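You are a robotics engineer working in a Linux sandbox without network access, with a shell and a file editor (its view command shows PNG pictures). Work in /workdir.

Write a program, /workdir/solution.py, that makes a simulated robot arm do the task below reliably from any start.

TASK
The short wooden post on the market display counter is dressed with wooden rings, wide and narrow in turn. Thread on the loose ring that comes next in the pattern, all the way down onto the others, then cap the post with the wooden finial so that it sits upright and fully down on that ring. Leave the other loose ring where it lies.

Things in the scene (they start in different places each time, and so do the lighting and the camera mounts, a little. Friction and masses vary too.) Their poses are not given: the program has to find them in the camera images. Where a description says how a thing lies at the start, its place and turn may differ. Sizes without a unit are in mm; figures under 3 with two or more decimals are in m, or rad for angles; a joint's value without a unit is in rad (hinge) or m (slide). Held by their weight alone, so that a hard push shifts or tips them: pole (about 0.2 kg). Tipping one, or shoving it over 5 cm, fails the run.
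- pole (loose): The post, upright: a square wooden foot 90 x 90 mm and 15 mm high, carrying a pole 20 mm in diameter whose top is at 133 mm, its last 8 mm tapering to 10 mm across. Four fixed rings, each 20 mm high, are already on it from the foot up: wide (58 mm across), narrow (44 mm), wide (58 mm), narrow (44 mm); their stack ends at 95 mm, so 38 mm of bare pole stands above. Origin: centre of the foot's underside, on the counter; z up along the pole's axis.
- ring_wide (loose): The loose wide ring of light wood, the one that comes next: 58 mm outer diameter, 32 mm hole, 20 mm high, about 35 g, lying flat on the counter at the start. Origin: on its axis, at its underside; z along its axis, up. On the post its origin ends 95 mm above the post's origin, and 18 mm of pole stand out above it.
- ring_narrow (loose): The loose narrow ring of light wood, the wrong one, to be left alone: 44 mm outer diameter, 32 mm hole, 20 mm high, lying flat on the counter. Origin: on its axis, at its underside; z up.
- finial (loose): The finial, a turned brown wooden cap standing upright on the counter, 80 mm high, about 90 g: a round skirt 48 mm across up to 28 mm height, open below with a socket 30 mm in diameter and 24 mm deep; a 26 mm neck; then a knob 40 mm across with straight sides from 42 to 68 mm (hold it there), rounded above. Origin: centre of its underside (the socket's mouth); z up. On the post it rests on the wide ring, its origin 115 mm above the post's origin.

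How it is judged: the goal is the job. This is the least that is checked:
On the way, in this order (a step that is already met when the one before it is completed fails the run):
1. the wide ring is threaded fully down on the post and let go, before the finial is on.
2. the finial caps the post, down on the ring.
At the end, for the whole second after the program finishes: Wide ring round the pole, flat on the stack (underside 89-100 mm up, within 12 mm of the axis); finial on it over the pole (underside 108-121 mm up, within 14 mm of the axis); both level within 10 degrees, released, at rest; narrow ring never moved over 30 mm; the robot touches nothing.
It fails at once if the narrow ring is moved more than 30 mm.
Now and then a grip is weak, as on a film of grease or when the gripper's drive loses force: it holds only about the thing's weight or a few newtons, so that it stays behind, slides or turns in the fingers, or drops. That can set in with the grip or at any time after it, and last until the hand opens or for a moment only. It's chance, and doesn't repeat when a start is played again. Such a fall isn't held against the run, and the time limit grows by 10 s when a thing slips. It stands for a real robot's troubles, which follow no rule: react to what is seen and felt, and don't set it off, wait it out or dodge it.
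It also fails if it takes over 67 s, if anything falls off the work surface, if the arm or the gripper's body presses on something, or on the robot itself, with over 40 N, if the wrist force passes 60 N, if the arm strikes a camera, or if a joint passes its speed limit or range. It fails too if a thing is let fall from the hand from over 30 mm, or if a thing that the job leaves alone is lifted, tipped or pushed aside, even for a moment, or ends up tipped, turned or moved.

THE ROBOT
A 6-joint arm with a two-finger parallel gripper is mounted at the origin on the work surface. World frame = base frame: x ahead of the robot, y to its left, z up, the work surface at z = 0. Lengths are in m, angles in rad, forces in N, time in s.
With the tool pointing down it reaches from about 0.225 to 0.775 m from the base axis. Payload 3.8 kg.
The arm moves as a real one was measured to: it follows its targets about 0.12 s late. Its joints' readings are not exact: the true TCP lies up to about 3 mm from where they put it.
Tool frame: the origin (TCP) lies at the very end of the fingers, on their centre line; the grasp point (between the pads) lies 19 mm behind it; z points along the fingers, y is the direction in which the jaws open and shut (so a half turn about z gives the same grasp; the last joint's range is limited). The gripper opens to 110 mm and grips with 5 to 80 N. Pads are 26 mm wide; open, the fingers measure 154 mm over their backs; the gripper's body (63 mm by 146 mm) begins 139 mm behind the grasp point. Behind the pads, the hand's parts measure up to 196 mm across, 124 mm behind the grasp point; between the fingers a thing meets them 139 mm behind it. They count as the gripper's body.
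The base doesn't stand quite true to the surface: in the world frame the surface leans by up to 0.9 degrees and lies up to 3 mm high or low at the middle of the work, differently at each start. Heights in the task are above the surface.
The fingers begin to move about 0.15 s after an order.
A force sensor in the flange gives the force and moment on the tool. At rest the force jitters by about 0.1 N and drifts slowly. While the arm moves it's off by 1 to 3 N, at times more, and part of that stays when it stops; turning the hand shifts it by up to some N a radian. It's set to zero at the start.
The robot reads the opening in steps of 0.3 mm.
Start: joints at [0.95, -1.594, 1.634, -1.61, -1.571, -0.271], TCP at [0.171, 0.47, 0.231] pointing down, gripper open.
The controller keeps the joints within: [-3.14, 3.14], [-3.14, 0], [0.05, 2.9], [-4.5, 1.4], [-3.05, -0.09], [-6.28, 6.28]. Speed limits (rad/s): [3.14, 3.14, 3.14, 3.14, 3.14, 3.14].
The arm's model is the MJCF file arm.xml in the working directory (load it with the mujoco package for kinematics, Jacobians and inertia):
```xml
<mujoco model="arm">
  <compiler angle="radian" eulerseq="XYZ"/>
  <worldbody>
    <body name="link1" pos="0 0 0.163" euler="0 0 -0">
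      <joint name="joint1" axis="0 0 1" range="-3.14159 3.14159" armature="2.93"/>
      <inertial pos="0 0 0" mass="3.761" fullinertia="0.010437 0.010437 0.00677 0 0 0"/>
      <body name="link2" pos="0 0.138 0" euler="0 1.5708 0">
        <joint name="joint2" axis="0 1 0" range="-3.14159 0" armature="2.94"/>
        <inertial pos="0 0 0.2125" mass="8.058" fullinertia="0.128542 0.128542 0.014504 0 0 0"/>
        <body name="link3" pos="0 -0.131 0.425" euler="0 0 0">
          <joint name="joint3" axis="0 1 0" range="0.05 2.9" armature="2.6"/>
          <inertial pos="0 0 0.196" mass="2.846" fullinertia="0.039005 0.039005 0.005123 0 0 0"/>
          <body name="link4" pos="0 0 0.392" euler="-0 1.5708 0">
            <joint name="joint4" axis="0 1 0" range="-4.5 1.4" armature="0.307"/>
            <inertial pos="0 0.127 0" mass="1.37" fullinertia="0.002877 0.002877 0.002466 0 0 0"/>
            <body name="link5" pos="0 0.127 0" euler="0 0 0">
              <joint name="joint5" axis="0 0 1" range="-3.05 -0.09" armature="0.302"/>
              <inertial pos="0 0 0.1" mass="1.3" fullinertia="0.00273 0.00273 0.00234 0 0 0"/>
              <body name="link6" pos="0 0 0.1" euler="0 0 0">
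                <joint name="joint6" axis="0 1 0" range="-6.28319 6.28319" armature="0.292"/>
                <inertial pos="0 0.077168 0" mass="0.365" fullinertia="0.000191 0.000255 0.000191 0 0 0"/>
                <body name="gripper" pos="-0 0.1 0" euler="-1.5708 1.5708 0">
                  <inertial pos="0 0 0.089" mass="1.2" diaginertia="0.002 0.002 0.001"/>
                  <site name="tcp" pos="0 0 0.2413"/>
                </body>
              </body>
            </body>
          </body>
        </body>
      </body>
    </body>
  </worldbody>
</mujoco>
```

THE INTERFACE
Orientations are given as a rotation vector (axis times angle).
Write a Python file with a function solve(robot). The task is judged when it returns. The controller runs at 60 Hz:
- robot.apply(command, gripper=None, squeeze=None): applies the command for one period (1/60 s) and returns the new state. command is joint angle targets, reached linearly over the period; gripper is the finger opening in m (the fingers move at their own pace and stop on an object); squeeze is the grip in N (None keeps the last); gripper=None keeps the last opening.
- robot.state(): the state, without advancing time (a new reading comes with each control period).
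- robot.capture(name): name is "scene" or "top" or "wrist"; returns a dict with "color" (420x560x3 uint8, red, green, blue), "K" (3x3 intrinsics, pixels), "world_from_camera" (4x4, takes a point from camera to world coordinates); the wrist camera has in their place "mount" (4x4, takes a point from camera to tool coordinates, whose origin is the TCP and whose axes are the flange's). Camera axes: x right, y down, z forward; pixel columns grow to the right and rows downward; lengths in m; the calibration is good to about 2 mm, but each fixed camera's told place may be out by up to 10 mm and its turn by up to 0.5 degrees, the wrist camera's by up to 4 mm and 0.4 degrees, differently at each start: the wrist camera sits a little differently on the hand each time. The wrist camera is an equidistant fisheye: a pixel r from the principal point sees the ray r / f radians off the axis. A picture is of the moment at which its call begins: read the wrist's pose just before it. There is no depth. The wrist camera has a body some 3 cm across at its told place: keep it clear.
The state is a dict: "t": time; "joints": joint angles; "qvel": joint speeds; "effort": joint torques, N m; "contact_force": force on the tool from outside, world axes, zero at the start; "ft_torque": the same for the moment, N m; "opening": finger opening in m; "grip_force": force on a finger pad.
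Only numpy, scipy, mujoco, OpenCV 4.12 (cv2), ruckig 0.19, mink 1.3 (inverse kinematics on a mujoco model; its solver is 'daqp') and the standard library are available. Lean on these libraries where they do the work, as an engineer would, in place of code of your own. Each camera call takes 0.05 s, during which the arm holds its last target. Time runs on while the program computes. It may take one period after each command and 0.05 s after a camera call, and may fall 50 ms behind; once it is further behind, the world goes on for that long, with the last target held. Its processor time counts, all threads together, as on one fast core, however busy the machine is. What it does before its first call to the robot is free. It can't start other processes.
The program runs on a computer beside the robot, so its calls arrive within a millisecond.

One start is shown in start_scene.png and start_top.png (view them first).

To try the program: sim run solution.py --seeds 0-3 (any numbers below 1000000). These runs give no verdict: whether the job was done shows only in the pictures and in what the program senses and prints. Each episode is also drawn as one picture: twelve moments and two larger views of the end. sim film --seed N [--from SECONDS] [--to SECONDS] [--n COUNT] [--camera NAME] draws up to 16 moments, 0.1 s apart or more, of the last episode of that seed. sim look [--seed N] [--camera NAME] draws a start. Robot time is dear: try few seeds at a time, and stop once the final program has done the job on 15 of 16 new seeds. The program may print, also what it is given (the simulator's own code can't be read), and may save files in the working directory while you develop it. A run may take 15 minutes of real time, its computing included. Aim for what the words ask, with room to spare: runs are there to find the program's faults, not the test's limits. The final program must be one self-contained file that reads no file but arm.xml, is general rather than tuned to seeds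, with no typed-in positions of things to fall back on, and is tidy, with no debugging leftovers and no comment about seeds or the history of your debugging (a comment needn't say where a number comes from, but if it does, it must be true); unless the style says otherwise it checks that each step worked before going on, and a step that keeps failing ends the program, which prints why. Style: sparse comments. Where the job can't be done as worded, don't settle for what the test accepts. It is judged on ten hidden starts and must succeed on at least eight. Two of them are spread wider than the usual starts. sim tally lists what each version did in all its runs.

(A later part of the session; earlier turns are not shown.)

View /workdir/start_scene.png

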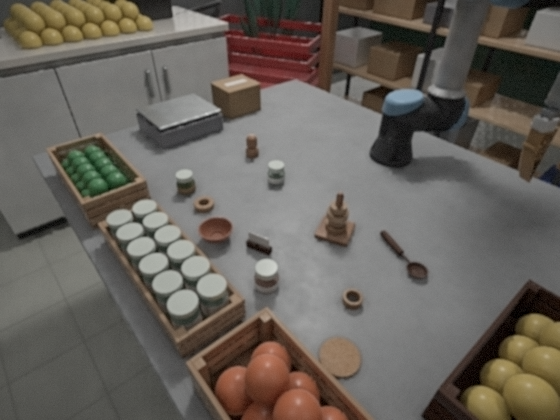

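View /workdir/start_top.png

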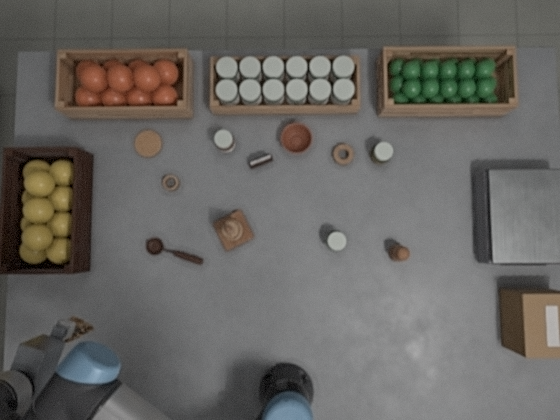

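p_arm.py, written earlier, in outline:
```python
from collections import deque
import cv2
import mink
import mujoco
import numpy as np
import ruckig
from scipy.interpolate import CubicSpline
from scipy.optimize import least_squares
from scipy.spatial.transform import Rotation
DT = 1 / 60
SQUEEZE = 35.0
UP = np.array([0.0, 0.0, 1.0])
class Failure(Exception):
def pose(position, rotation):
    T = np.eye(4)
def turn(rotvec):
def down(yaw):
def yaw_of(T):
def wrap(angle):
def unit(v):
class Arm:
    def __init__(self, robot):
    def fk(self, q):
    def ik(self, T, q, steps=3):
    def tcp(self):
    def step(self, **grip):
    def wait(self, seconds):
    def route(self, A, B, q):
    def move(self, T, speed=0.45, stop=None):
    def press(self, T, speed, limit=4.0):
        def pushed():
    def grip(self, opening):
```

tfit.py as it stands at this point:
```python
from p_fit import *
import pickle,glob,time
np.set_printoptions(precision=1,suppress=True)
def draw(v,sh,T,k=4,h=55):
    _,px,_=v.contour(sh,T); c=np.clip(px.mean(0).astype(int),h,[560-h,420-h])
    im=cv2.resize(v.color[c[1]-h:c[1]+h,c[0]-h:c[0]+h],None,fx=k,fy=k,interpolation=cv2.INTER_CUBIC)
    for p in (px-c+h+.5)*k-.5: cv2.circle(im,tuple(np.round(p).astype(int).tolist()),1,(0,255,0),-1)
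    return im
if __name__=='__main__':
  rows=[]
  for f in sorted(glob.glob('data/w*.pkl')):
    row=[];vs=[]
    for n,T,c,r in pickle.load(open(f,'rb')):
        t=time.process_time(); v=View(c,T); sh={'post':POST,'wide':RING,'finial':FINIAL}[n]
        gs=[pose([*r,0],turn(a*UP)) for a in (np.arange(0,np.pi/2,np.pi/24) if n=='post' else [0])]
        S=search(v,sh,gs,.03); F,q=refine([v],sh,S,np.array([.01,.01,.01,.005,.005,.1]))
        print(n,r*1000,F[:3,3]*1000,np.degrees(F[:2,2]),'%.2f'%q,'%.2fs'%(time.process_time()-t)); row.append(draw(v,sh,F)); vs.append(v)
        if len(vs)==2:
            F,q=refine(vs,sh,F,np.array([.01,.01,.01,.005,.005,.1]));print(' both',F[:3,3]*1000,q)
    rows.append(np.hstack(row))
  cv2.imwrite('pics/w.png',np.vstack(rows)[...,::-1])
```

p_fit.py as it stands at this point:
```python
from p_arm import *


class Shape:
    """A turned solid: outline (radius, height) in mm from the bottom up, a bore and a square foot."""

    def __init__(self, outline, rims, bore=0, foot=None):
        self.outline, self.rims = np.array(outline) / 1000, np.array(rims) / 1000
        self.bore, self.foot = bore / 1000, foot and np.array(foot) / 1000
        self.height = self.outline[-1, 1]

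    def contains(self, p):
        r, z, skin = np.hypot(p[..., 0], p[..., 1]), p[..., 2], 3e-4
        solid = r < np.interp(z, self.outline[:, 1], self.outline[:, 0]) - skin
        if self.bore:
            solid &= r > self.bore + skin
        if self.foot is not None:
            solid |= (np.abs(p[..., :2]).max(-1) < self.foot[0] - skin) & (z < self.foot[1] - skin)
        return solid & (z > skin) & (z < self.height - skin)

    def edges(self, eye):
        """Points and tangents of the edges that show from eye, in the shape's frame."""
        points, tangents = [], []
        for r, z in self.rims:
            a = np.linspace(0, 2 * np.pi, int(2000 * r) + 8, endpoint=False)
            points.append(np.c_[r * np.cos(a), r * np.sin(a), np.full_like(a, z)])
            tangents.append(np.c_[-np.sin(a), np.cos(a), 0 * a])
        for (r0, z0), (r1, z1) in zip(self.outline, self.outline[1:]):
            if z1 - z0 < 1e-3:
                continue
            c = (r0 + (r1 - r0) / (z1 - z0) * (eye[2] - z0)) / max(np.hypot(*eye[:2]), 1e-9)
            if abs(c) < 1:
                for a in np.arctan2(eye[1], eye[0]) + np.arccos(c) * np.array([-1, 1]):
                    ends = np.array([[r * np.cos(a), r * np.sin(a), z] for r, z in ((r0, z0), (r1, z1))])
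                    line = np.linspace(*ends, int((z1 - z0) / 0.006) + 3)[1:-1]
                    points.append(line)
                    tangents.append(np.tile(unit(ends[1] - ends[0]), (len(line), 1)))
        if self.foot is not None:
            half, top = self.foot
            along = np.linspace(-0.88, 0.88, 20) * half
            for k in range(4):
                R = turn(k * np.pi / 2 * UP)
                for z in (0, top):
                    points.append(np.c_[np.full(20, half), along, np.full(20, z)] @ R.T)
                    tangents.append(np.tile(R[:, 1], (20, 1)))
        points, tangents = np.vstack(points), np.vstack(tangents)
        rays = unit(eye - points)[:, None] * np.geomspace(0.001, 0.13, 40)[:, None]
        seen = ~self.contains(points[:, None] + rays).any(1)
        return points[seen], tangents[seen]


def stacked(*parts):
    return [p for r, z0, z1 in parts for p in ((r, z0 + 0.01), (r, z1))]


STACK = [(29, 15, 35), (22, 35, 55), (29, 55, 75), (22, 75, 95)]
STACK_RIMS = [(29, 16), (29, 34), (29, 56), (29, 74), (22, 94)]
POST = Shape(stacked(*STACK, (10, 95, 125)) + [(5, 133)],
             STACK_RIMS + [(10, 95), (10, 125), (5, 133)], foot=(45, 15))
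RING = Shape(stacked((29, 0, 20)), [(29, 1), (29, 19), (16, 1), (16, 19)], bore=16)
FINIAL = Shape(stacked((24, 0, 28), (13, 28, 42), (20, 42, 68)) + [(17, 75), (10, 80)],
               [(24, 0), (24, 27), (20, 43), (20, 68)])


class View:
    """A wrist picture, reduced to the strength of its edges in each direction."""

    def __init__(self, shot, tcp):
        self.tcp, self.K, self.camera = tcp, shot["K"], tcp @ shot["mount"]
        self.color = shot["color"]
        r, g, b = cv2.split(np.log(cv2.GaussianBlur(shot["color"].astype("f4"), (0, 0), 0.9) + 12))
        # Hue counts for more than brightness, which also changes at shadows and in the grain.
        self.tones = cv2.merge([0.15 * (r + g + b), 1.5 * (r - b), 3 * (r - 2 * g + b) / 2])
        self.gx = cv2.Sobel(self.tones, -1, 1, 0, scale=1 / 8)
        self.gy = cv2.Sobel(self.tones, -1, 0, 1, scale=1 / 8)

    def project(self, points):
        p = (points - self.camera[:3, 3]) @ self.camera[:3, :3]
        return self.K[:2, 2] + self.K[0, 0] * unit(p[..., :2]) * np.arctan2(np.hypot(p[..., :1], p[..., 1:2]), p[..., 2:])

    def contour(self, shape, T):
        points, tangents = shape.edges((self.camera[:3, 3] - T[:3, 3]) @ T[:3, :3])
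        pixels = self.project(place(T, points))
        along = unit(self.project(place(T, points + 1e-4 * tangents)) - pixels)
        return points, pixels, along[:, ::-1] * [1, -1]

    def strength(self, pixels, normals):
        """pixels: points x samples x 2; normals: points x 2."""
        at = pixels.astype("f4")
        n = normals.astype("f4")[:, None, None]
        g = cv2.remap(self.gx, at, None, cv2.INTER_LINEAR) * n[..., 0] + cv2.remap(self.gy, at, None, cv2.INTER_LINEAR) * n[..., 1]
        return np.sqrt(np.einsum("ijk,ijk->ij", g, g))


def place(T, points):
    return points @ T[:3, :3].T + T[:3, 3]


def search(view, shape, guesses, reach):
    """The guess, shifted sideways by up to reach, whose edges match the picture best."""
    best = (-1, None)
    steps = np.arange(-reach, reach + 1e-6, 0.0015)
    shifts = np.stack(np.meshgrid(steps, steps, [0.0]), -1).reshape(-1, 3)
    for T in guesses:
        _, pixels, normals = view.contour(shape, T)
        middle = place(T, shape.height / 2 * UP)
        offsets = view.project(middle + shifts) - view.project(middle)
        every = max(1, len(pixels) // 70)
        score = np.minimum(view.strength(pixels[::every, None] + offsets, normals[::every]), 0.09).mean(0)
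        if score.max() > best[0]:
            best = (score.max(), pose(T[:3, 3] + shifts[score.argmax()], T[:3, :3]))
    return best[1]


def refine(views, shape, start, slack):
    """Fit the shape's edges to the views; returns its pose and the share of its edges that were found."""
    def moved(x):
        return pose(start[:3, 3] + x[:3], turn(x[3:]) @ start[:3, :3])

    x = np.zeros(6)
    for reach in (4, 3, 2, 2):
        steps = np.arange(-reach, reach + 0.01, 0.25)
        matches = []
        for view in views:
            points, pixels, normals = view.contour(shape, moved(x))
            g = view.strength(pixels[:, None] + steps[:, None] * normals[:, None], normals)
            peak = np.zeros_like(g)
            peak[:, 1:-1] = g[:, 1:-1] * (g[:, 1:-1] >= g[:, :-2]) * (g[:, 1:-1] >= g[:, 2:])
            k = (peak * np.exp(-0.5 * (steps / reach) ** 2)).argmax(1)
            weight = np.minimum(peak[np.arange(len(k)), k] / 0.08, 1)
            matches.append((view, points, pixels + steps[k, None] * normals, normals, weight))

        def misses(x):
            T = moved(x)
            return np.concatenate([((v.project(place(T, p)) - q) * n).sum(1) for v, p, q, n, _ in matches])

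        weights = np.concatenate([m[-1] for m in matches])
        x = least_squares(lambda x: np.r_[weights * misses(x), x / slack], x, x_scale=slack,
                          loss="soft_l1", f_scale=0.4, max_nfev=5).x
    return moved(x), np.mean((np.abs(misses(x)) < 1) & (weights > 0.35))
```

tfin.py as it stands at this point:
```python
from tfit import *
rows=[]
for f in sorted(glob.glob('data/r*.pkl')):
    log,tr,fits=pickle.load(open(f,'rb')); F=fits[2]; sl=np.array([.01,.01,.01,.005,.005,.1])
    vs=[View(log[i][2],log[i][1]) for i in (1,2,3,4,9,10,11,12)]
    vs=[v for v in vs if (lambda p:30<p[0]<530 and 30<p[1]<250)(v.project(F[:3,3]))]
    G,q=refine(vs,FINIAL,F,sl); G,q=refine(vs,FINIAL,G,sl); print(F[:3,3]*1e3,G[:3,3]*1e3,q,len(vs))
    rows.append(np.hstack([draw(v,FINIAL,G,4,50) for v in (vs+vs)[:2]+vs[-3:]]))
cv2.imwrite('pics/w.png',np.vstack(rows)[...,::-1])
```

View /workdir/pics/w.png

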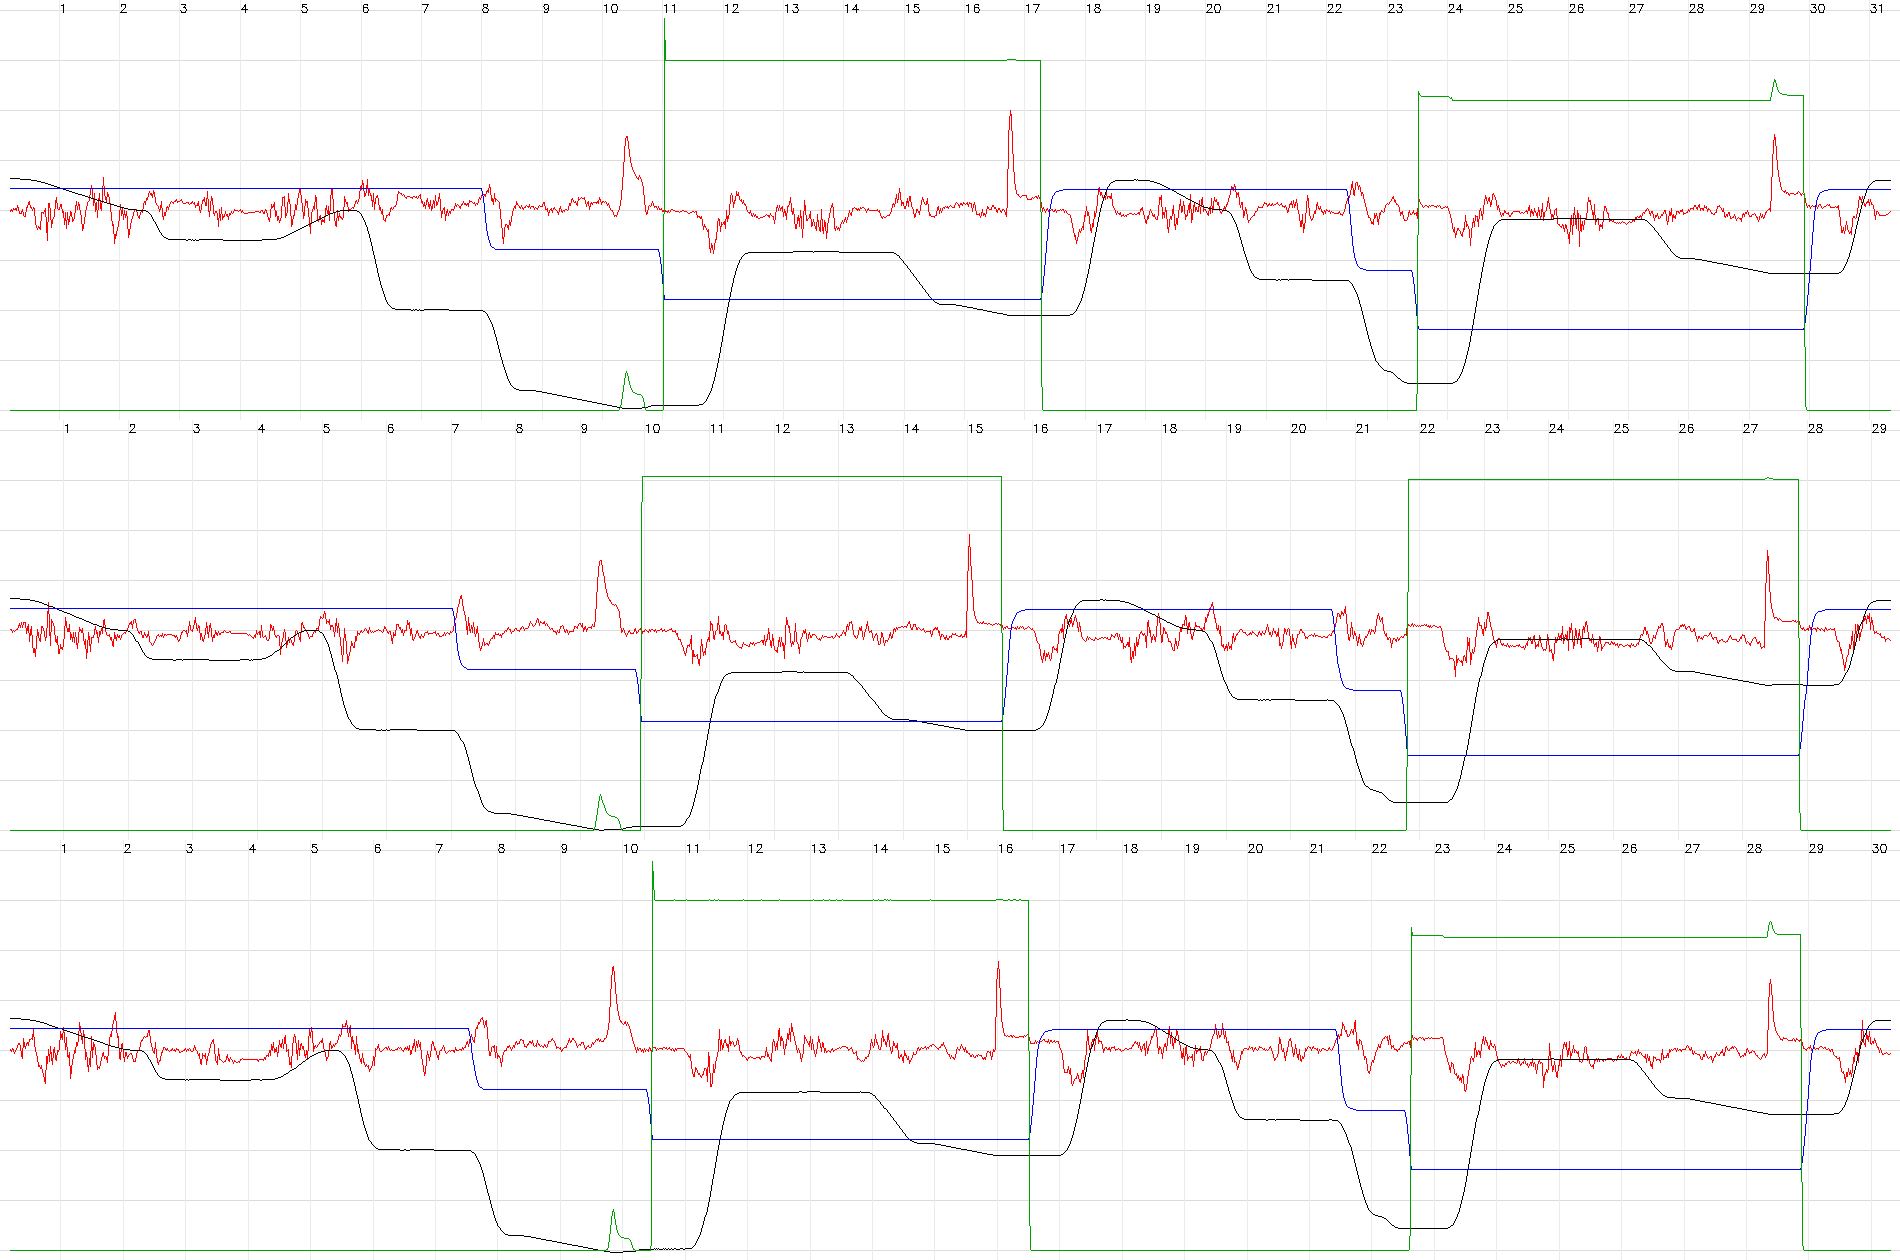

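```bash
cd /workdir; cat > p_fit.py <<'E'
from p_arm import *


class Shape:
    """A turned solid of (radius, bottom, top) drums, given in mm, with (radius, height) rims that show."""

    def __init__(self, drums, rims, bore=0, dome=0, foot=None):
        self.drums, self.rims = np.array(drums) / 1000, np.array(rims) / 1000
        self.bore, self.dome = bore / 1000, dome / 1000
        self.foot = None if foot is None else np.array(foot) / 1000
        self.height = self.drums[-1, 2] + self.dome
        self.middle = self.height / 2 * UP

    def contains(self, p):
        r, z, skin = np.hypot(p[..., 0], p[..., 1]), p[..., 2], 3e-4
        solid = np.zeros(r.shape, bool)
        for radius, bottom, top in self.drums:
            solid |= (r < radius - skin) & (z > bottom + skin) & (z < top - skin)
        if self.dome:
            solid |= np.hypot(r / radius, (z - top) / self.dome) < 0.97
        if self.bore:
            solid &= r > self.bore + skin
        if self.foot is not None:
            solid |= (np.abs(p[..., :2]).max(-1) < self.foot[0] - skin) & (z > skin) & (z < self.foot[1] - skin)
        return solid

    def edges(self, eye):
        """Points and tangents of the edges that show from eye, in the shape's frame."""
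        def circle(count):
            a = np.linspace(0, 2 * np.pi, count, endpoint=False)
            return np.c_[np.cos(a), np.sin(a), 0 * a]

        lines = []
        for radius, z in self.rims:
            out = circle(int(2000 * radius) + 8)
            lines.append((radius * out + z * UP, np.cross(UP, out)))
        for radius, bottom, top in self.drums:
            if np.hypot(*eye[:2]) > radius:
                heights = np.arange(bottom + 0.002, top, 0.004)[:, None]
                for side in (-1, 1):
                    a = np.arctan2(eye[1], eye[0]) + side * np.arccos(radius / np.hypot(*eye[:2]))
                    lines.append((radius * np.array([np.cos(a), np.sin(a), 0]) + heights * UP, UP))
        if self.dome:
            axes = np.array([radius, radius, self.dome])
            sight = (eye - top * UP) / axes
            distance = np.linalg.norm(sight)
            frame = Rotation.align_vectors(sight, UP)[0].as_matrix()
            out = circle(48) @ frame.T
            rim = sight / distance ** 2 + np.sqrt(1 - distance ** -2) * out
            upper = rim[:, 2] > -0.2
            lines.append((rim[upper] * axes + top * UP, unit(np.cross(sight, out[upper]) * axes)))
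        if self.foot is not None:
            half, top = self.foot
            for out in circle(4):
                along = np.cross(UP, out)
                side = half * (out + np.linspace(-0.88, 0.88, 20)[:, None] * along)
                lines += [(side, along), (side + top * UP, along)]
        points = np.vstack([p for p, _ in lines])
        tangents = np.vstack([np.broadcast_to(t, p.shape) for p, t in lines])
        rays = unit(eye - points)[:, None] * np.geomspace(0.001, 0.13, 32)[:, None]
        seen = ~self.contains(points[:, None] + rays).any(1)
        return points[seen], tangents[seen]


STACK = [(29, 15, 35), (22, 35, 55), (29, 55, 75), (22, 75, 95), (10, 95, 125), (5, 125, 133)]
STACK_RIMS = [(29, 16), (29, 34), (29, 56), (29, 74), (22, 94), (10, 95), (10, 125), (5, 133)]
POST = Shape(STACK, STACK_RIMS, foot=(45, 15))
RING = Shape([(29, 0, 20)], [(29, 1), (29, 19), (16, 1), (16, 19)], bore=16)
FINIAL = Shape([(24, 0, 28), (13, 28, 42), (20, 42, 68)], [(24, 0), (24, 27), (20, 43)], dome=12)


class View:
    """A wrist picture, reduced to its colour gradients."""

    def __init__(self, shot, tcp, opening):
        self.tcp, self.opening = tcp, opening
        self.K, self.camera = shot["K"], tcp @ shot["mount"]
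        self.color = shot["color"]
        r, g, b = cv2.split(np.log(cv2.GaussianBlur(shot["color"].astype("f4"), (0, 0), 0.9) + 12))
        # Hue counts for more than brightness, which also changes at shadows and in the grain.
        self.tones = cv2.merge([0.15 * (r + g + b), 1.5 * (r - b), 1.5 * (r - 2 * g + b)])
        self.gx = cv2.Sobel(self.tones, -1, 1, 0, scale=1 / 8)
        self.gy = cv2.Sobel(self.tones, -1, 0, 1, scale=1 / 8)

    def project(self, points):
        p = (points - self.camera[:3, 3]) @ self.camera[:3, :3]
        off_axis = np.arctan2(np.hypot(p[..., :1], p[..., 1:2]), p[..., 2:])
        return self.K[:2, 2] + self.K[0, 0] * off_axis * unit(p[..., :2])

    def behind_fingers(self, points):
        to_tool = np.linalg.inv(self.tcp)
        p, eye = place(to_tool, points), place(to_tool, self.camera[:3, 3])
        at_tips = eye + (p - eye) * np.minimum(-eye[2] / (p[:, 2:] - eye[2]), 1)
        return (np.abs(at_tips[:, 1]) > self.opening / 2 - 0.003) & (at_tips[:, 0] > -0.01)

    def contour(self, shape, T):
        points, tangents = shape.edges(place(np.linalg.inv(T), self.camera[:3, 3]))
        clear = ~self.behind_fingers(place(T, points))
        points, tangents = points[clear], tangents[clear]
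        pixels = self.project(place(T, points))
        along = unit(self.project(place(T, points + 1e-4 * tangents)) - pixels)
        return points, pixels, along[:, ::-1] * [1, -1]

    def strength(self, pixels, normals):
        """Edge strength across the normals (n x 2) at pixels (n x m x 2)."""
        at, n = pixels.astype("f4"), normals.astype("f4")[:, None, None]
        g = sum(cv2.remap(d, at, None, cv2.INTER_LINEAR) * n[..., k] for k, d in enumerate((self.gx, self.gy)))
        return np.sqrt(np.einsum("ijk,ijk->ij", g, g))


def place(T, points):
    return points @ T[:3, :3].T + T[:3, 3]


def search(view, shape, guesses, reach):
    """The guess, shifted sideways by up to reach, whose edges match the picture best."""
    steps = np.arange(-reach, reach + 1e-6, 0.0015)
    shifts = np.stack(np.meshgrid(steps, steps, [0.0]), -1).reshape(-1, 3)
    best, found = -1, guesses[0]
    for T in guesses:
        _, pixels, normals = view.contour(shape, T)
        if len(pixels) < 20:
            continue
        middle = place(T, shape.middle)
        offsets = view.project(middle + shifts) - view.project(middle)
        every = max(1, len(pixels) // 70)
        score = np.minimum(view.strength(pixels[::every, None] + offsets, normals[::every]), 0.09).mean(0)
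        if score.max() > best:
            best, found = score.max(), pose(T[:3, 3] + shifts[score.argmax()], T[:3, :3])
    return found


def refine(views, shape, start, shift, tilt, girth=0.03):
    """Fit the shape's edges to the views, within the given slacks in the world's axes.

    Returns the pose and the share of the edges that were found. The girth is left a little
    free because sheen and blur move an outline in or out.
    """
    slack = np.r_[np.broadcast_to(shift, 3), np.broadcast_to(tilt, 3), girth]
    pivot = place(start, shape.middle)

    def moved(x):
        R = turn(x[3:6]) @ start[:3, :3]
        return pose(pivot + x[:3] - R @ shape.middle, R)

    def swollen(x):
        return moved(x) @ np.diag([1 + x[6], 1 + x[6], 1, 1])

    def misses(x):
        T = swollen(x)
        return np.concatenate([((v.project(place(T, p)) - q) * n).sum(1) for v, p, q, n, _ in matches])

    x = np.zeros(7)
    for reach in (4, 3, 2, 2):
        steps = np.arange(-reach, reach + 0.01, 0.25)
        matches = []
        for view in views:
            points, pixels, normals = view.contour(shape, swollen(x))
            if len(points) < 20:
                return start, 0.0
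            g = view.strength(pixels[:, None] + steps[:, None] * normals[:, None], normals)
            peaks = np.zeros_like(g)
            peaks[:, 1:-1] = g[:, 1:-1] * (g[:, 1:-1] >= np.maximum(g[:, :-2], g[:, 2:]))
            k = (peaks * np.exp(-0.5 * (steps / reach) ** 2)).argmax(1)
            weight = np.minimum(peaks[np.arange(len(k)), k] / 0.08, 1)
            matches.append((view, points, pixels + steps[k, None] * normals, normals, weight))
        weights = np.concatenate([m[-1] for m in matches])
        # The slacks are split into small terms so that the robust loss leaves them quadratic.
        x = least_squares(lambda x: np.r_[weights * misses(x), np.tile(x / slack / 8, 64)], x, x_scale=slack,
                          loss="soft_l1", f_scale=0.4, max_nfev=5).x
    return moved(x), np.mean((np.abs(misses(x)) < 1) & (weights > 0.35))
E
cat > tfin.py <<'E'
from tfit import *
rows=[]
for f in sorted(glob.glob('data/r*.pkl')):
    log,tr,fits=pickle.load(open(f,'rb')); row=[]
    V=[View(c,T,s['opening']) if n=='wrist' else None for n,T,c,s in log]
    print(f)
    for sh,F,i in ((POST,fits[0],1),(RING,fits[1],3),(FINIAL,fits[2],10)):
        F=F.copy();F[2,3]=0
        S=search(V[i],sh,[F],.02); G,q=refine(V[i:i+2],sh,S,.01,[.005,.005,.1]);print('look',G[:3,3]*1e3,'%.2f'%q)
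        if sh is POST: P=G; continue
        row.append(draw(V[i+1],sh,G,2,75))
        H=np.linalg.inv(V[i+2].tcp)@G
        for v in V[i+2:i+6]:
            K,q=refine([v],sh,search(v,sh,[v.tcp@H],.006),[.003,.003,.003],.1); H2=np.linalg.inv(v.tcp)@K
            print('  held',H[:3,3]*1e3,H2[:3,3]*1e3,np.degrees(H2[:2,2]),'%.2f'%q); row.append(draw(v,sh,K,2,75))
        v=V[i+6]; K,q=refine([v],sh,search(v,sh,[P@pose(UP*(.095 if sh is RING else .115),np.eye(3))],.006),.003,.05); print('  on post',place(np.linalg.inv(P),K[:3,3])*1e3,np.degrees(K[:2,2]),q)
        row.append(draw(v,sh,K,2,75)); rows.append(np.hstack(row)); row=[]
cv2.imwrite('pics/w.png',np.vstack(rows)[...,::-1])
E
python tfin.py
```

View /workdir/pics/w.png

```text
data/r395561.pkl
look [ 493.1 -212.3   -3.3] 0.74
look [453.8 209.1   4. ] 0.82
  held [ 0.2 -0.   0.9] [-0.4 -0.4  0.5] [ 3.3 -0.4] 0.85
  held [ 0.2 -0.   0.9] [ 0.2 -0.3  2.2] [-0.2 -0.9] 0.82
  held [ 0.2 -0.   0.9] [-0.4 -0.2  2.1] [ 2.8 -2.4] 0.65
  held [ 0.2 -0.   0.9] [-0.3 -0.5  1.7] [ 2.2 -0.1] 0.75
  on post [-0.5  0.6 94.6] [-0.5 -1. ] 0.7469879518072289
look [596.2 188.2   2.9] 0.59
  held [-3.8  0.  23.7] [-2.8 -0.7 25.1] [-2.3 -0. ] 0.77
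  held [-3.8  0.  23.7] [-2.8 -0.7 24.8] [-2.3  0.3] 0.78
  held [-3.8  0.  23.7] [-2.8 -1.1 24.6] [-2.4  0.8] 0.79
  held [-3.8  0.  23.7] [-6.9  2.3 21.8] [-1.3 -2.5] 0.58
  on post [  5.8  -4.  115.7] [ 0.1 -3.6] 0.6923076923076923
data/r425875.pkl
look [584.5  62.9  -0. ] 0.76
look [542.7 -99.4   1.7] 0.84
  held [0.1 0.1 1.5] [-0.5 -2.2  1.8] [ 2.2 -2.3] 0.78
  held [0.1 0.1 1.5] [ 0.7 -2.1  2.7] [-3.3 -1.7] 0.77
  held [0.1 0.1 1.5] [ 0.5 -2.   3. ] [-1.3 -2.4] 0.75
  held [0.1 0.1 1.5] [-0.  -2.2  2.5] [-0.  -0.1] 0.62
  on post [-1.   1.7 94.7] [ 5.7 -0.4] 0.8170731707317073
look [ 491.6 -308.8   -7.6] 0.72
  held [-0.4 -0.1 34.8] [ 0.6 -2.1 33.9] [-1.9 -0.6] 0.75
  held [-0.4 -0.1 34.8] [ 1.1 -2.  33.8] [-2.4 -0.5] 0.70
  held [-0.4 -0.1 34.8] [ 0.4 -1.7 33.8] [-1.8 -0.6] 0.68
  held [-0.4 -0.1 34.8] [ 0.6 -1.5 34.4] [-1.6 -0.7] 0.64
  on post [  1.   -0.5 114. ] [ 1.5 -1.1] 0.7207792207792207
data/r434472.pkl
look [649.  -64.   -4.6] 0.64
look [ 555.3 -308.    -0.8] 0.91
  held [0.2 0.1 1.8] [-0.4  1.4  2.1] [-0.8  1.2] 0.83
  held [0.2 0.1 1.8] [0.3 1.6 2.8] [-1.8  0.9] 0.77
  held [0.2 0.1 1.8] [0.4 1.6 2.9] [-1.1  0.1] 0.81
  held [0.2 0.1 1.8] [0.1 1.3 2.7] [-1.1  1.4] 0.71
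  on post [-0.8  1.  94.7] [6.3 0.5] 0.9272727272727272
look [602.  228.1 -10.8] 0.76
  held [-1.   0.  32.2] [-0.2  1.4 31.6] [-2.4  0.2] 0.81
  held [-1.   0.  32.2] [ 0.1  1.5 32. ] [-2.7  0.1] 0.88
  held [-1.   0.  32.2] [-0.3  1.4 32. ] [-2.3  0.2] 0.82
  held [-1.   0.  32.2] [ 0.4  1.8 31.9] [-3.  -0.2] 0.77
  on post [  0.8   0.6 114.4] [ 4.6 -1.1] 0.74
```

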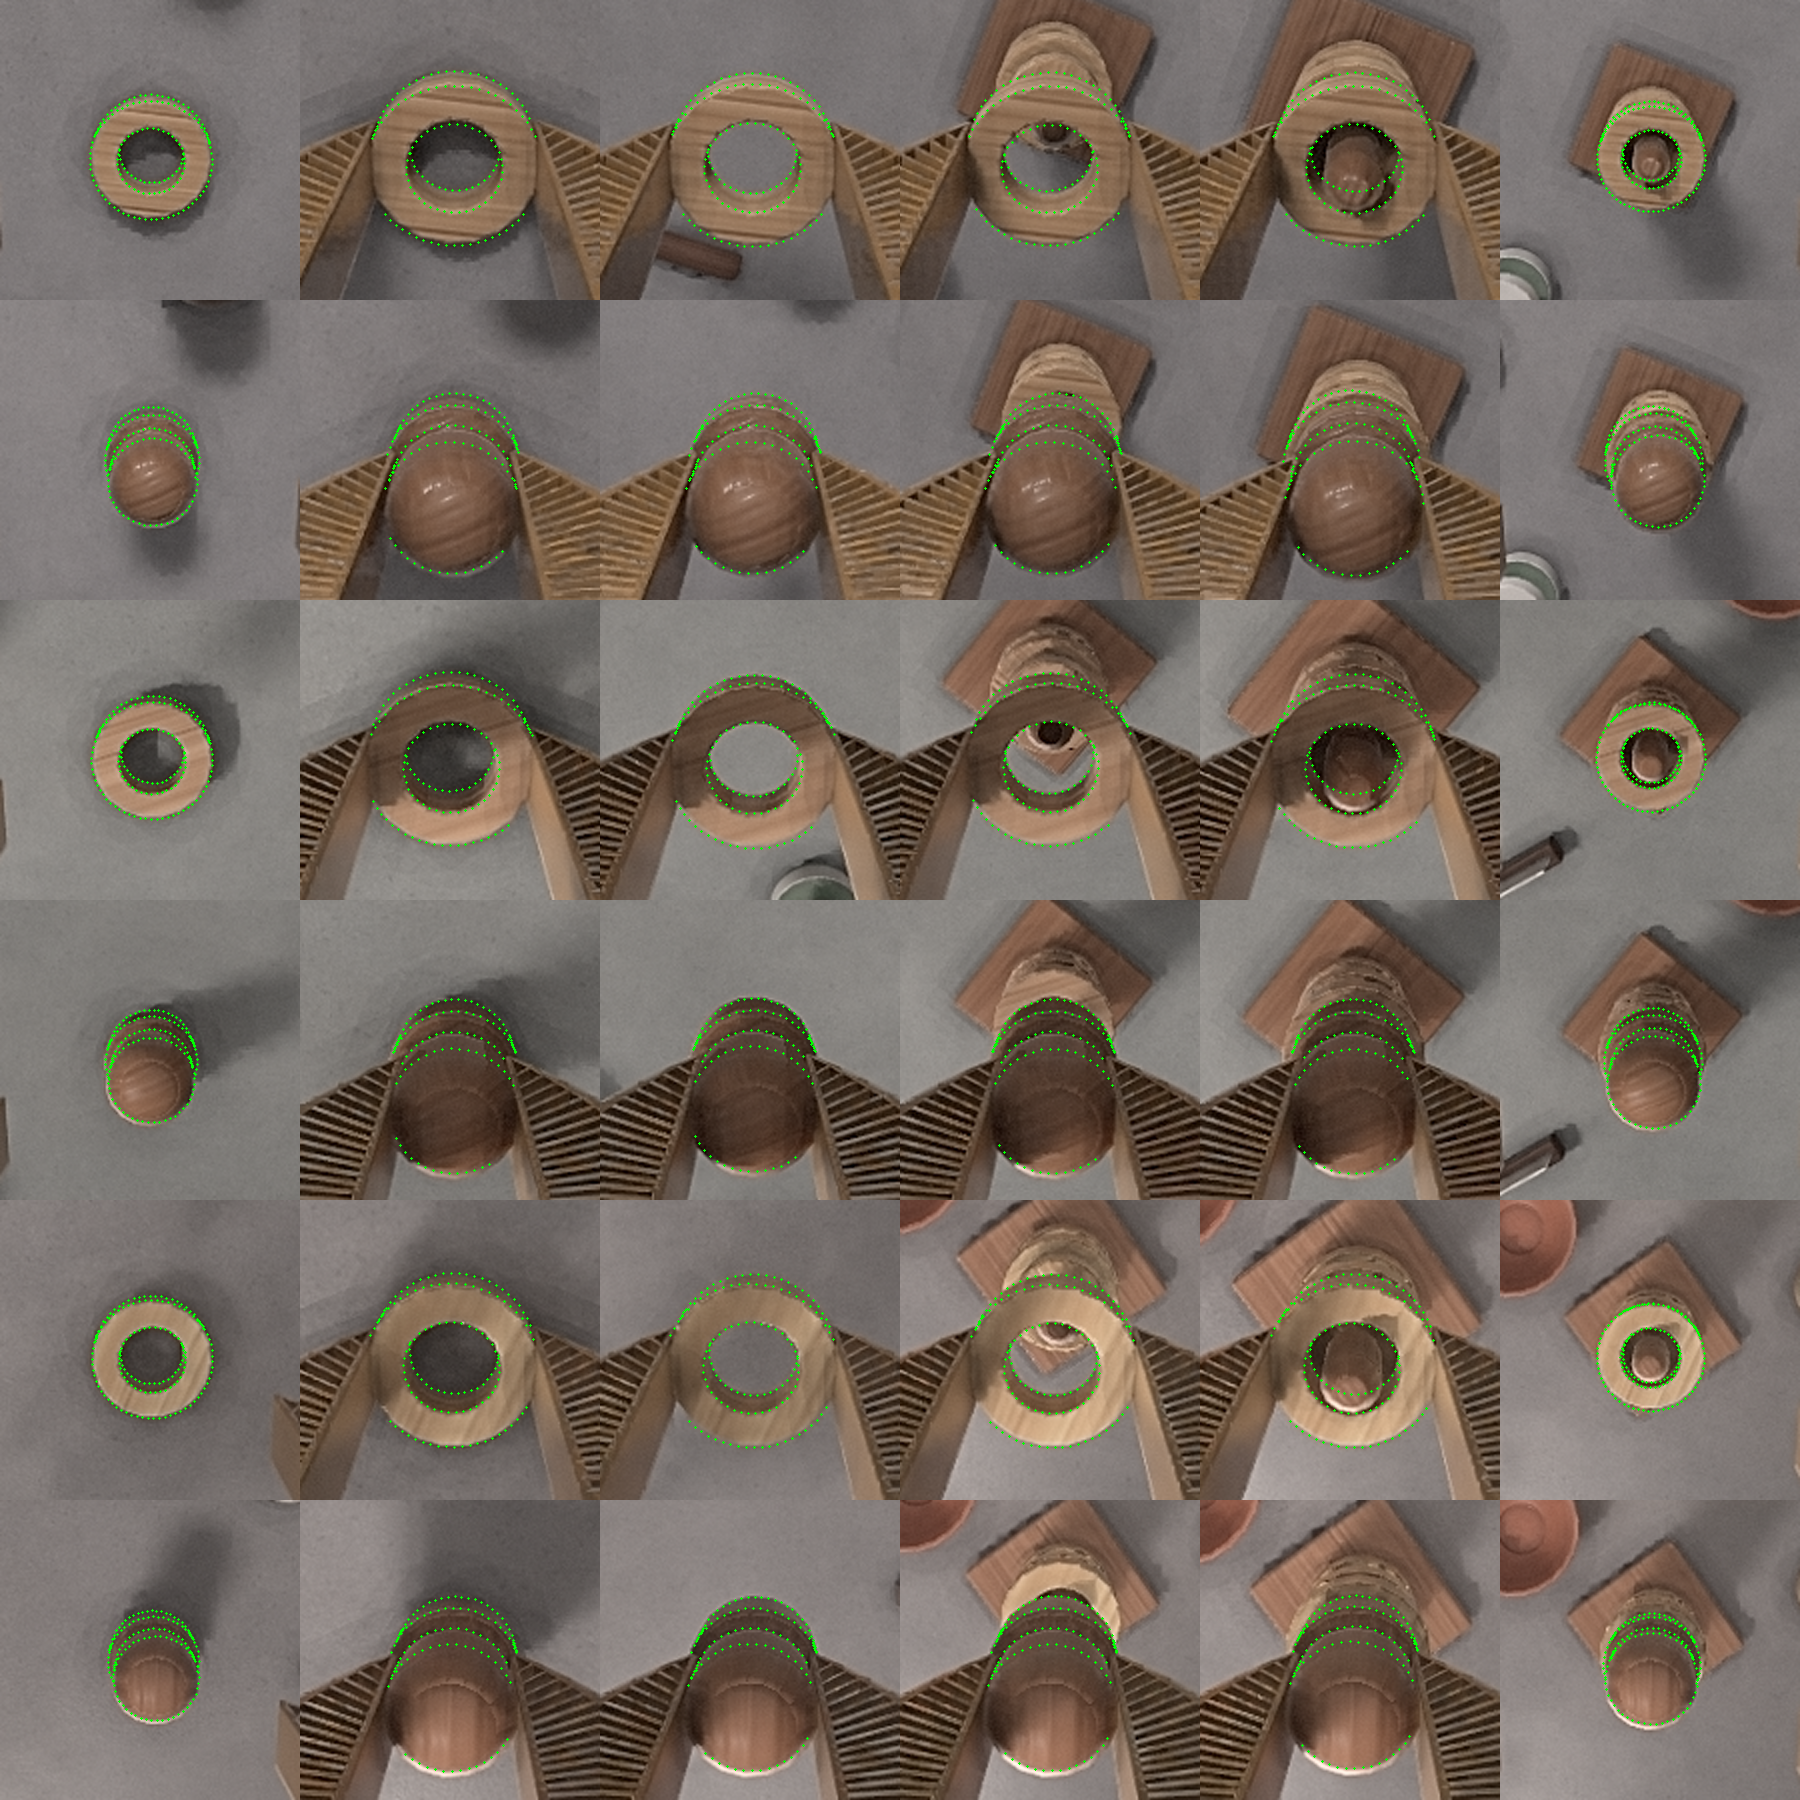

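```bash
cd /workdir; cat > tvar.py <<'E'
from tfit import *
import p_fit
D=[pickle.load(open(f,'rb')) for f in sorted(glob.glob('data/r*.pkl'))]; Z=[1.3,-2.7,-3.8]
def mk(e,lw,sig,lin):
    n,T,c,s=e; v=View(c,T,s['opening']); im=cv2.GaussianBlur(c['color'].astype('f4'),(0,0),sig)
    r,g,b=cv2.split(np.log(im+12) if not lin else im/110)
    t=cv2.merge([lw*(r+g+b),1.5*(r-b),1.5*(r-2*g+b)]); v.gx=cv2.Sobel(t,-1,1,0,scale=1/8); v.gy=cv2.Sobel(t,-1,0,1,scale=1/8); return v
for lw,sig,lin in ((.15,.9,0),(.15,.9,1),(.35,.7,0),(.35,.7,1),(.6,.6,0)):
  Vs=[[mk(log[i],lw,sig,lin) for i in (10,11,13,14)] for log,_,_ in D]
  for name,sh in (('base',FINIAL),('outer',Shape([(24,0,28),(13,28,42),(20,42,68)],[(24,0)],dome=12)),('bev',Shape([(24,1,26),(13,28,42),(20,42,68)],[(24,1),(23,26),(20,42)],dome=12))):
    out=''
    for V,(log,_,fits),z in zip(Vs,D,Z):
        F=fits[2].copy();F[2,3]=0
        G,q=refine(V[:2],sh,search(V[0],sh,[F],.02),.01,.005)
        H=np.linalg.inv(log[12][1])@G; H[2,3]=log[12][1][2,3]-z/1000
        v=V[2];K,q2=refine([v],sh,search(v,sh,[v.tcp@H],.006),[.003,.003,.0005],.1); H2=np.linalg.inv(v.tcp)@K
        out+=' | dz %5.1f q %.2f dx %4.1f tilt %4.1f'%(G[2,3]*1e3-z,q,(H2[0,3]-H[0,3])*1e3,np.degrees(H2[0,2]))
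    print(lw,sig,lin,'%6s'%name,out)
E
python tvar.py
```

```text
0.15 0.9 0   base  | dz   1.2 q 0.60 dx  1.2 tilt -2.1 | dz  -4.5 q 0.70 dx  0.1 tilt -2.5 | dz  -7.0 q 0.75 dx -1.2 tilt -3.0
0.15 0.9 0  outer  | dz  -2.3 q 0.71 dx -0.6 tilt -2.0 | dz  -2.1 q 0.78 dx  1.3 tilt -3.6 | dz  -4.4 q 0.72 dx -2.3 tilt -1.6
0.15 0.9 0    bev  | dz  -8.3 q 0.70 dx -0.6 tilt -1.8 | dz  -5.8 q 0.65 dx -0.4 tilt -2.3 | dz -11.4 q 0.69 dx -2.3 tilt -2.9
0.15 0.9 1   base  | dz  -3.2 q 0.66 dx -0.9 tilt -2.1 | dz  -4.2 q 0.71 dx  0.4 tilt -2.4 | dz  -6.3 q 0.68 dx -0.8 tilt -3.3
0.15 0.9 1  outer  | dz  -0.2 q 0.71 dx -0.9 tilt -1.5 | dz  -3.7 q 0.73 dx -0.4 tilt -2.0 | dz  -6.7 q 0.67 dx -2.3 tilt -2.5
0.15 0.9 1    bev  | dz  -0.5 q 0.55 dx -0.6 tilt -1.4 | dz  -4.2 q 0.65 dx  0.2 tilt -2.0 | dz  -9.7 q 0.60 dx -1.4 tilt -2.7
0.35 0.7 0   base  | dz  -8.9 q 0.75 dx -2.1 tilt -2.0 | dz  -4.5 q 0.85 dx  0.0 tilt -2.3 | dz  -8.3 q 0.78 dx -1.6 tilt -3.0
0.35 0.7 0  outer  | dz  -9.1 q 0.73 dx -1.7 tilt -3.2 | dz  -5.9 q 0.78 dx  0.1 tilt -3.6 | dz  -5.6 q 0.78 dx -1.8 tilt -4.5
0.35 0.7 0    bev  | dz -10.2 q 0.78 dx -2.7 tilt -1.8 | dz  -6.7 q 0.76 dx -0.6 tilt -1.9 | dz  -9.7 q 0.73 dx -2.6 tilt -2.7
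0.35 0.7 1   base  | dz  -8.5 q 0.74 dx -2.4 tilt -1.8 | dz  -5.7 q 0.75 dx  0.0 tilt -2.0 | dz  -8.4 q 0.78 dx -0.8 tilt -2.6
0.35 0.7 1  outer  | dz  -7.4 q 0.76 dx -2.5 tilt -2.5 | dz  -3.4 q 0.74 dx -0.2 tilt -3.3 | dz  -5.0 q 0.72 dx -2.0 tilt -2.8
0.35 0.7 1    bev  | dz  -9.0 q 0.76 dx -2.6 tilt -1.6 | dz  -7.2 q 0.68 dx -0.2 tilt -2.3 | dz  -1.2 q 0.73 dx -1.2 tilt -2.9
0.6 0.6 0   base  | dz  -8.9 q 0.74 dx -2.4 tilt -1.9 | dz  -4.5 q 0.84 dx  0.0 tilt -2.1 | dz  -7.1 q 0.74 dx -1.3 tilt -3.0
0.6 0.6 0  outer  | dz  -9.9 q 0.73 dx -2.6 tilt -2.0 | dz  -6.4 q 0.78 dx -0.0 tilt -3.3 | dz  -5.7 q 0.78 dx -1.5 tilt -3.1
0.6 0.6 0    bev  | dz  -9.5 q 0.82 dx -2.6 tilt -1.6 | dz  -7.2 q 0.73 dx -0.6 tilt -1.7 | dz  -6.4 q 0.73 dx -1.6 tilt -2.8
```

```bash
cd /workdir; python - <<'E'
s=open('tvar.py').read()
a=s.index("for lw,sig"); b=s.index("    out=''")
s=s[:a]+'''for lw,sig,lin in ((.15,.9,0),(.25,.8,0),(.35,.7,0)):
  Vs=[[mk(log[i],lw,sig,lin) for i in (10,11,13,14)] for log,_,_ in D]
  for name,sh in [(f'{top} {rim}',Shape([(24,0,28),(13,28,42),(20,42,top)],[(24,0),(24,rim),(20,43)],dome=12)) for top in (64,61) for rim in (27,24)]:
'''+s[b:]
open('tvar.py','w').write(s)
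E
python tvar.py
python - <<'E'
import pickle,cv2,numpy as np
from tfit import *
rows=[]
for f,I in (('data/r434472.pkl',(1,2)),('data/r425875.pkl',(3,4))):
    log,tr,fits=pickle.load(open(f,'rb'))
    for i in I:
        v=View(log[i][2],log[i][1],.11); F=fits[2].copy(); F[2,3]=-.003; 
        c=v.project(place(F,FINIAL.middle)).astype(int); c=np.clip(c,45,[515,375]); rows.append(cv2.resize(v.color[c[1]-45:c[1]+45,c[0]-45:c[0]+45],None,fx=5,fy=5,interpolation=cv2.INTER_CUBIC))
cv2.imwrite('pics/w.png',np.hstack(rows)[...,::-1])
E
```

View /workdir/pics/w.png

```text
0.15 0.9 0  64 27  | dz -10.8 q 0.62 dx -1.0 tilt -1.6 | dz  -1.5 q 0.71 dx  1.4 tilt -3.0 | dz  -3.6 q 0.76 dx -0.3 tilt -2.6
0.15 0.9 0  64 24  | dz   3.3 q 0.58 dx  1.8 tilt -1.6 | dz  -1.3 q 0.71 dx  1.6 tilt -3.0 | dz  -4.5 q 0.72 dx -0.5 tilt -2.5
0.15 0.9 0  61 27  | dz  -9.7 q 0.62 dx -0.7 tilt -1.2 | dz   0.0 q 0.66 dx  2.0 tilt -3.0 | dz  -2.4 q 0.70 dx  0.1 tilt -2.6
0.15 0.9 0  61 24  | dz  -7.1 q 0.56 dx  0.4 tilt -0.9 | dz   0.6 q 0.67 dx  2.2 tilt -2.9 | dz  -2.9 q 0.67 dx -0.1 tilt -2.4
0.25 0.8 0  64 27  | dz -10.5 q 0.70 dx -1.6 tilt -1.4 | dz  -2.4 q 0.74 dx  1.3 tilt -2.8 | dz  -4.2 q 0.75 dx -0.6 tilt -2.5
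0.25 0.8 0  64 24  | dz  -6.1 q 0.65 dx -1.1 tilt -1.5 | dz  -1.3 q 0.76 dx  1.4 tilt -2.7 | dz  -4.8 q 0.71 dx -0.8 tilt -2.5
0.25 0.8 0  61 27  | dz  -9.6 q 0.71 dx -0.8 tilt -1.5 | dz  -2.1 q 0.73 dx  1.7 tilt -2.8 | dz  -2.4 q 0.73 dx -0.1 tilt -2.4
0.25 0.8 0  61 24  | dz  -8.3 q 0.63 dx -0.5 tilt -0.8 | dz   0.9 q 0.74 dx  1.2 tilt -2.8 | dz  -3.1 q 0.67 dx -0.2 tilt -2.3
0.35 0.7 0  64 27  | dz  -8.4 q 0.69 dx -1.3 tilt -1.4 | dz  -2.2 q 0.78 dx  1.1 tilt -2.7 | dz  -5.0 q 0.75 dx -1.0 tilt -2.4
0.35 0.7 0  64 24  | dz  -4.4 q 0.71 dx -1.0 tilt -1.5 | dz  -0.9 q 0.81 dx  1.3 tilt -2.6 | dz  -4.8 q 0.77 dx -0.8 tilt -2.4
0.35 0.7 0  61 27  | dz  -8.9 q 0.76 dx -0.6 tilt -1.6 | dz  -2.4 q 0.77 dx  0.7 tilt -2.8 | dz  -3.0 q 0.76 dx -0.4 tilt -2.4
0.35 0.7 0  61 24  | dz  -7.8 q 0.70 dx  1.6 tilt -4.0 | dz   1.1 q 0.77 dx  0.7 tilt -2.5 | dz  -2.4 q 0.73 dx -0.2 tilt -2.3
```

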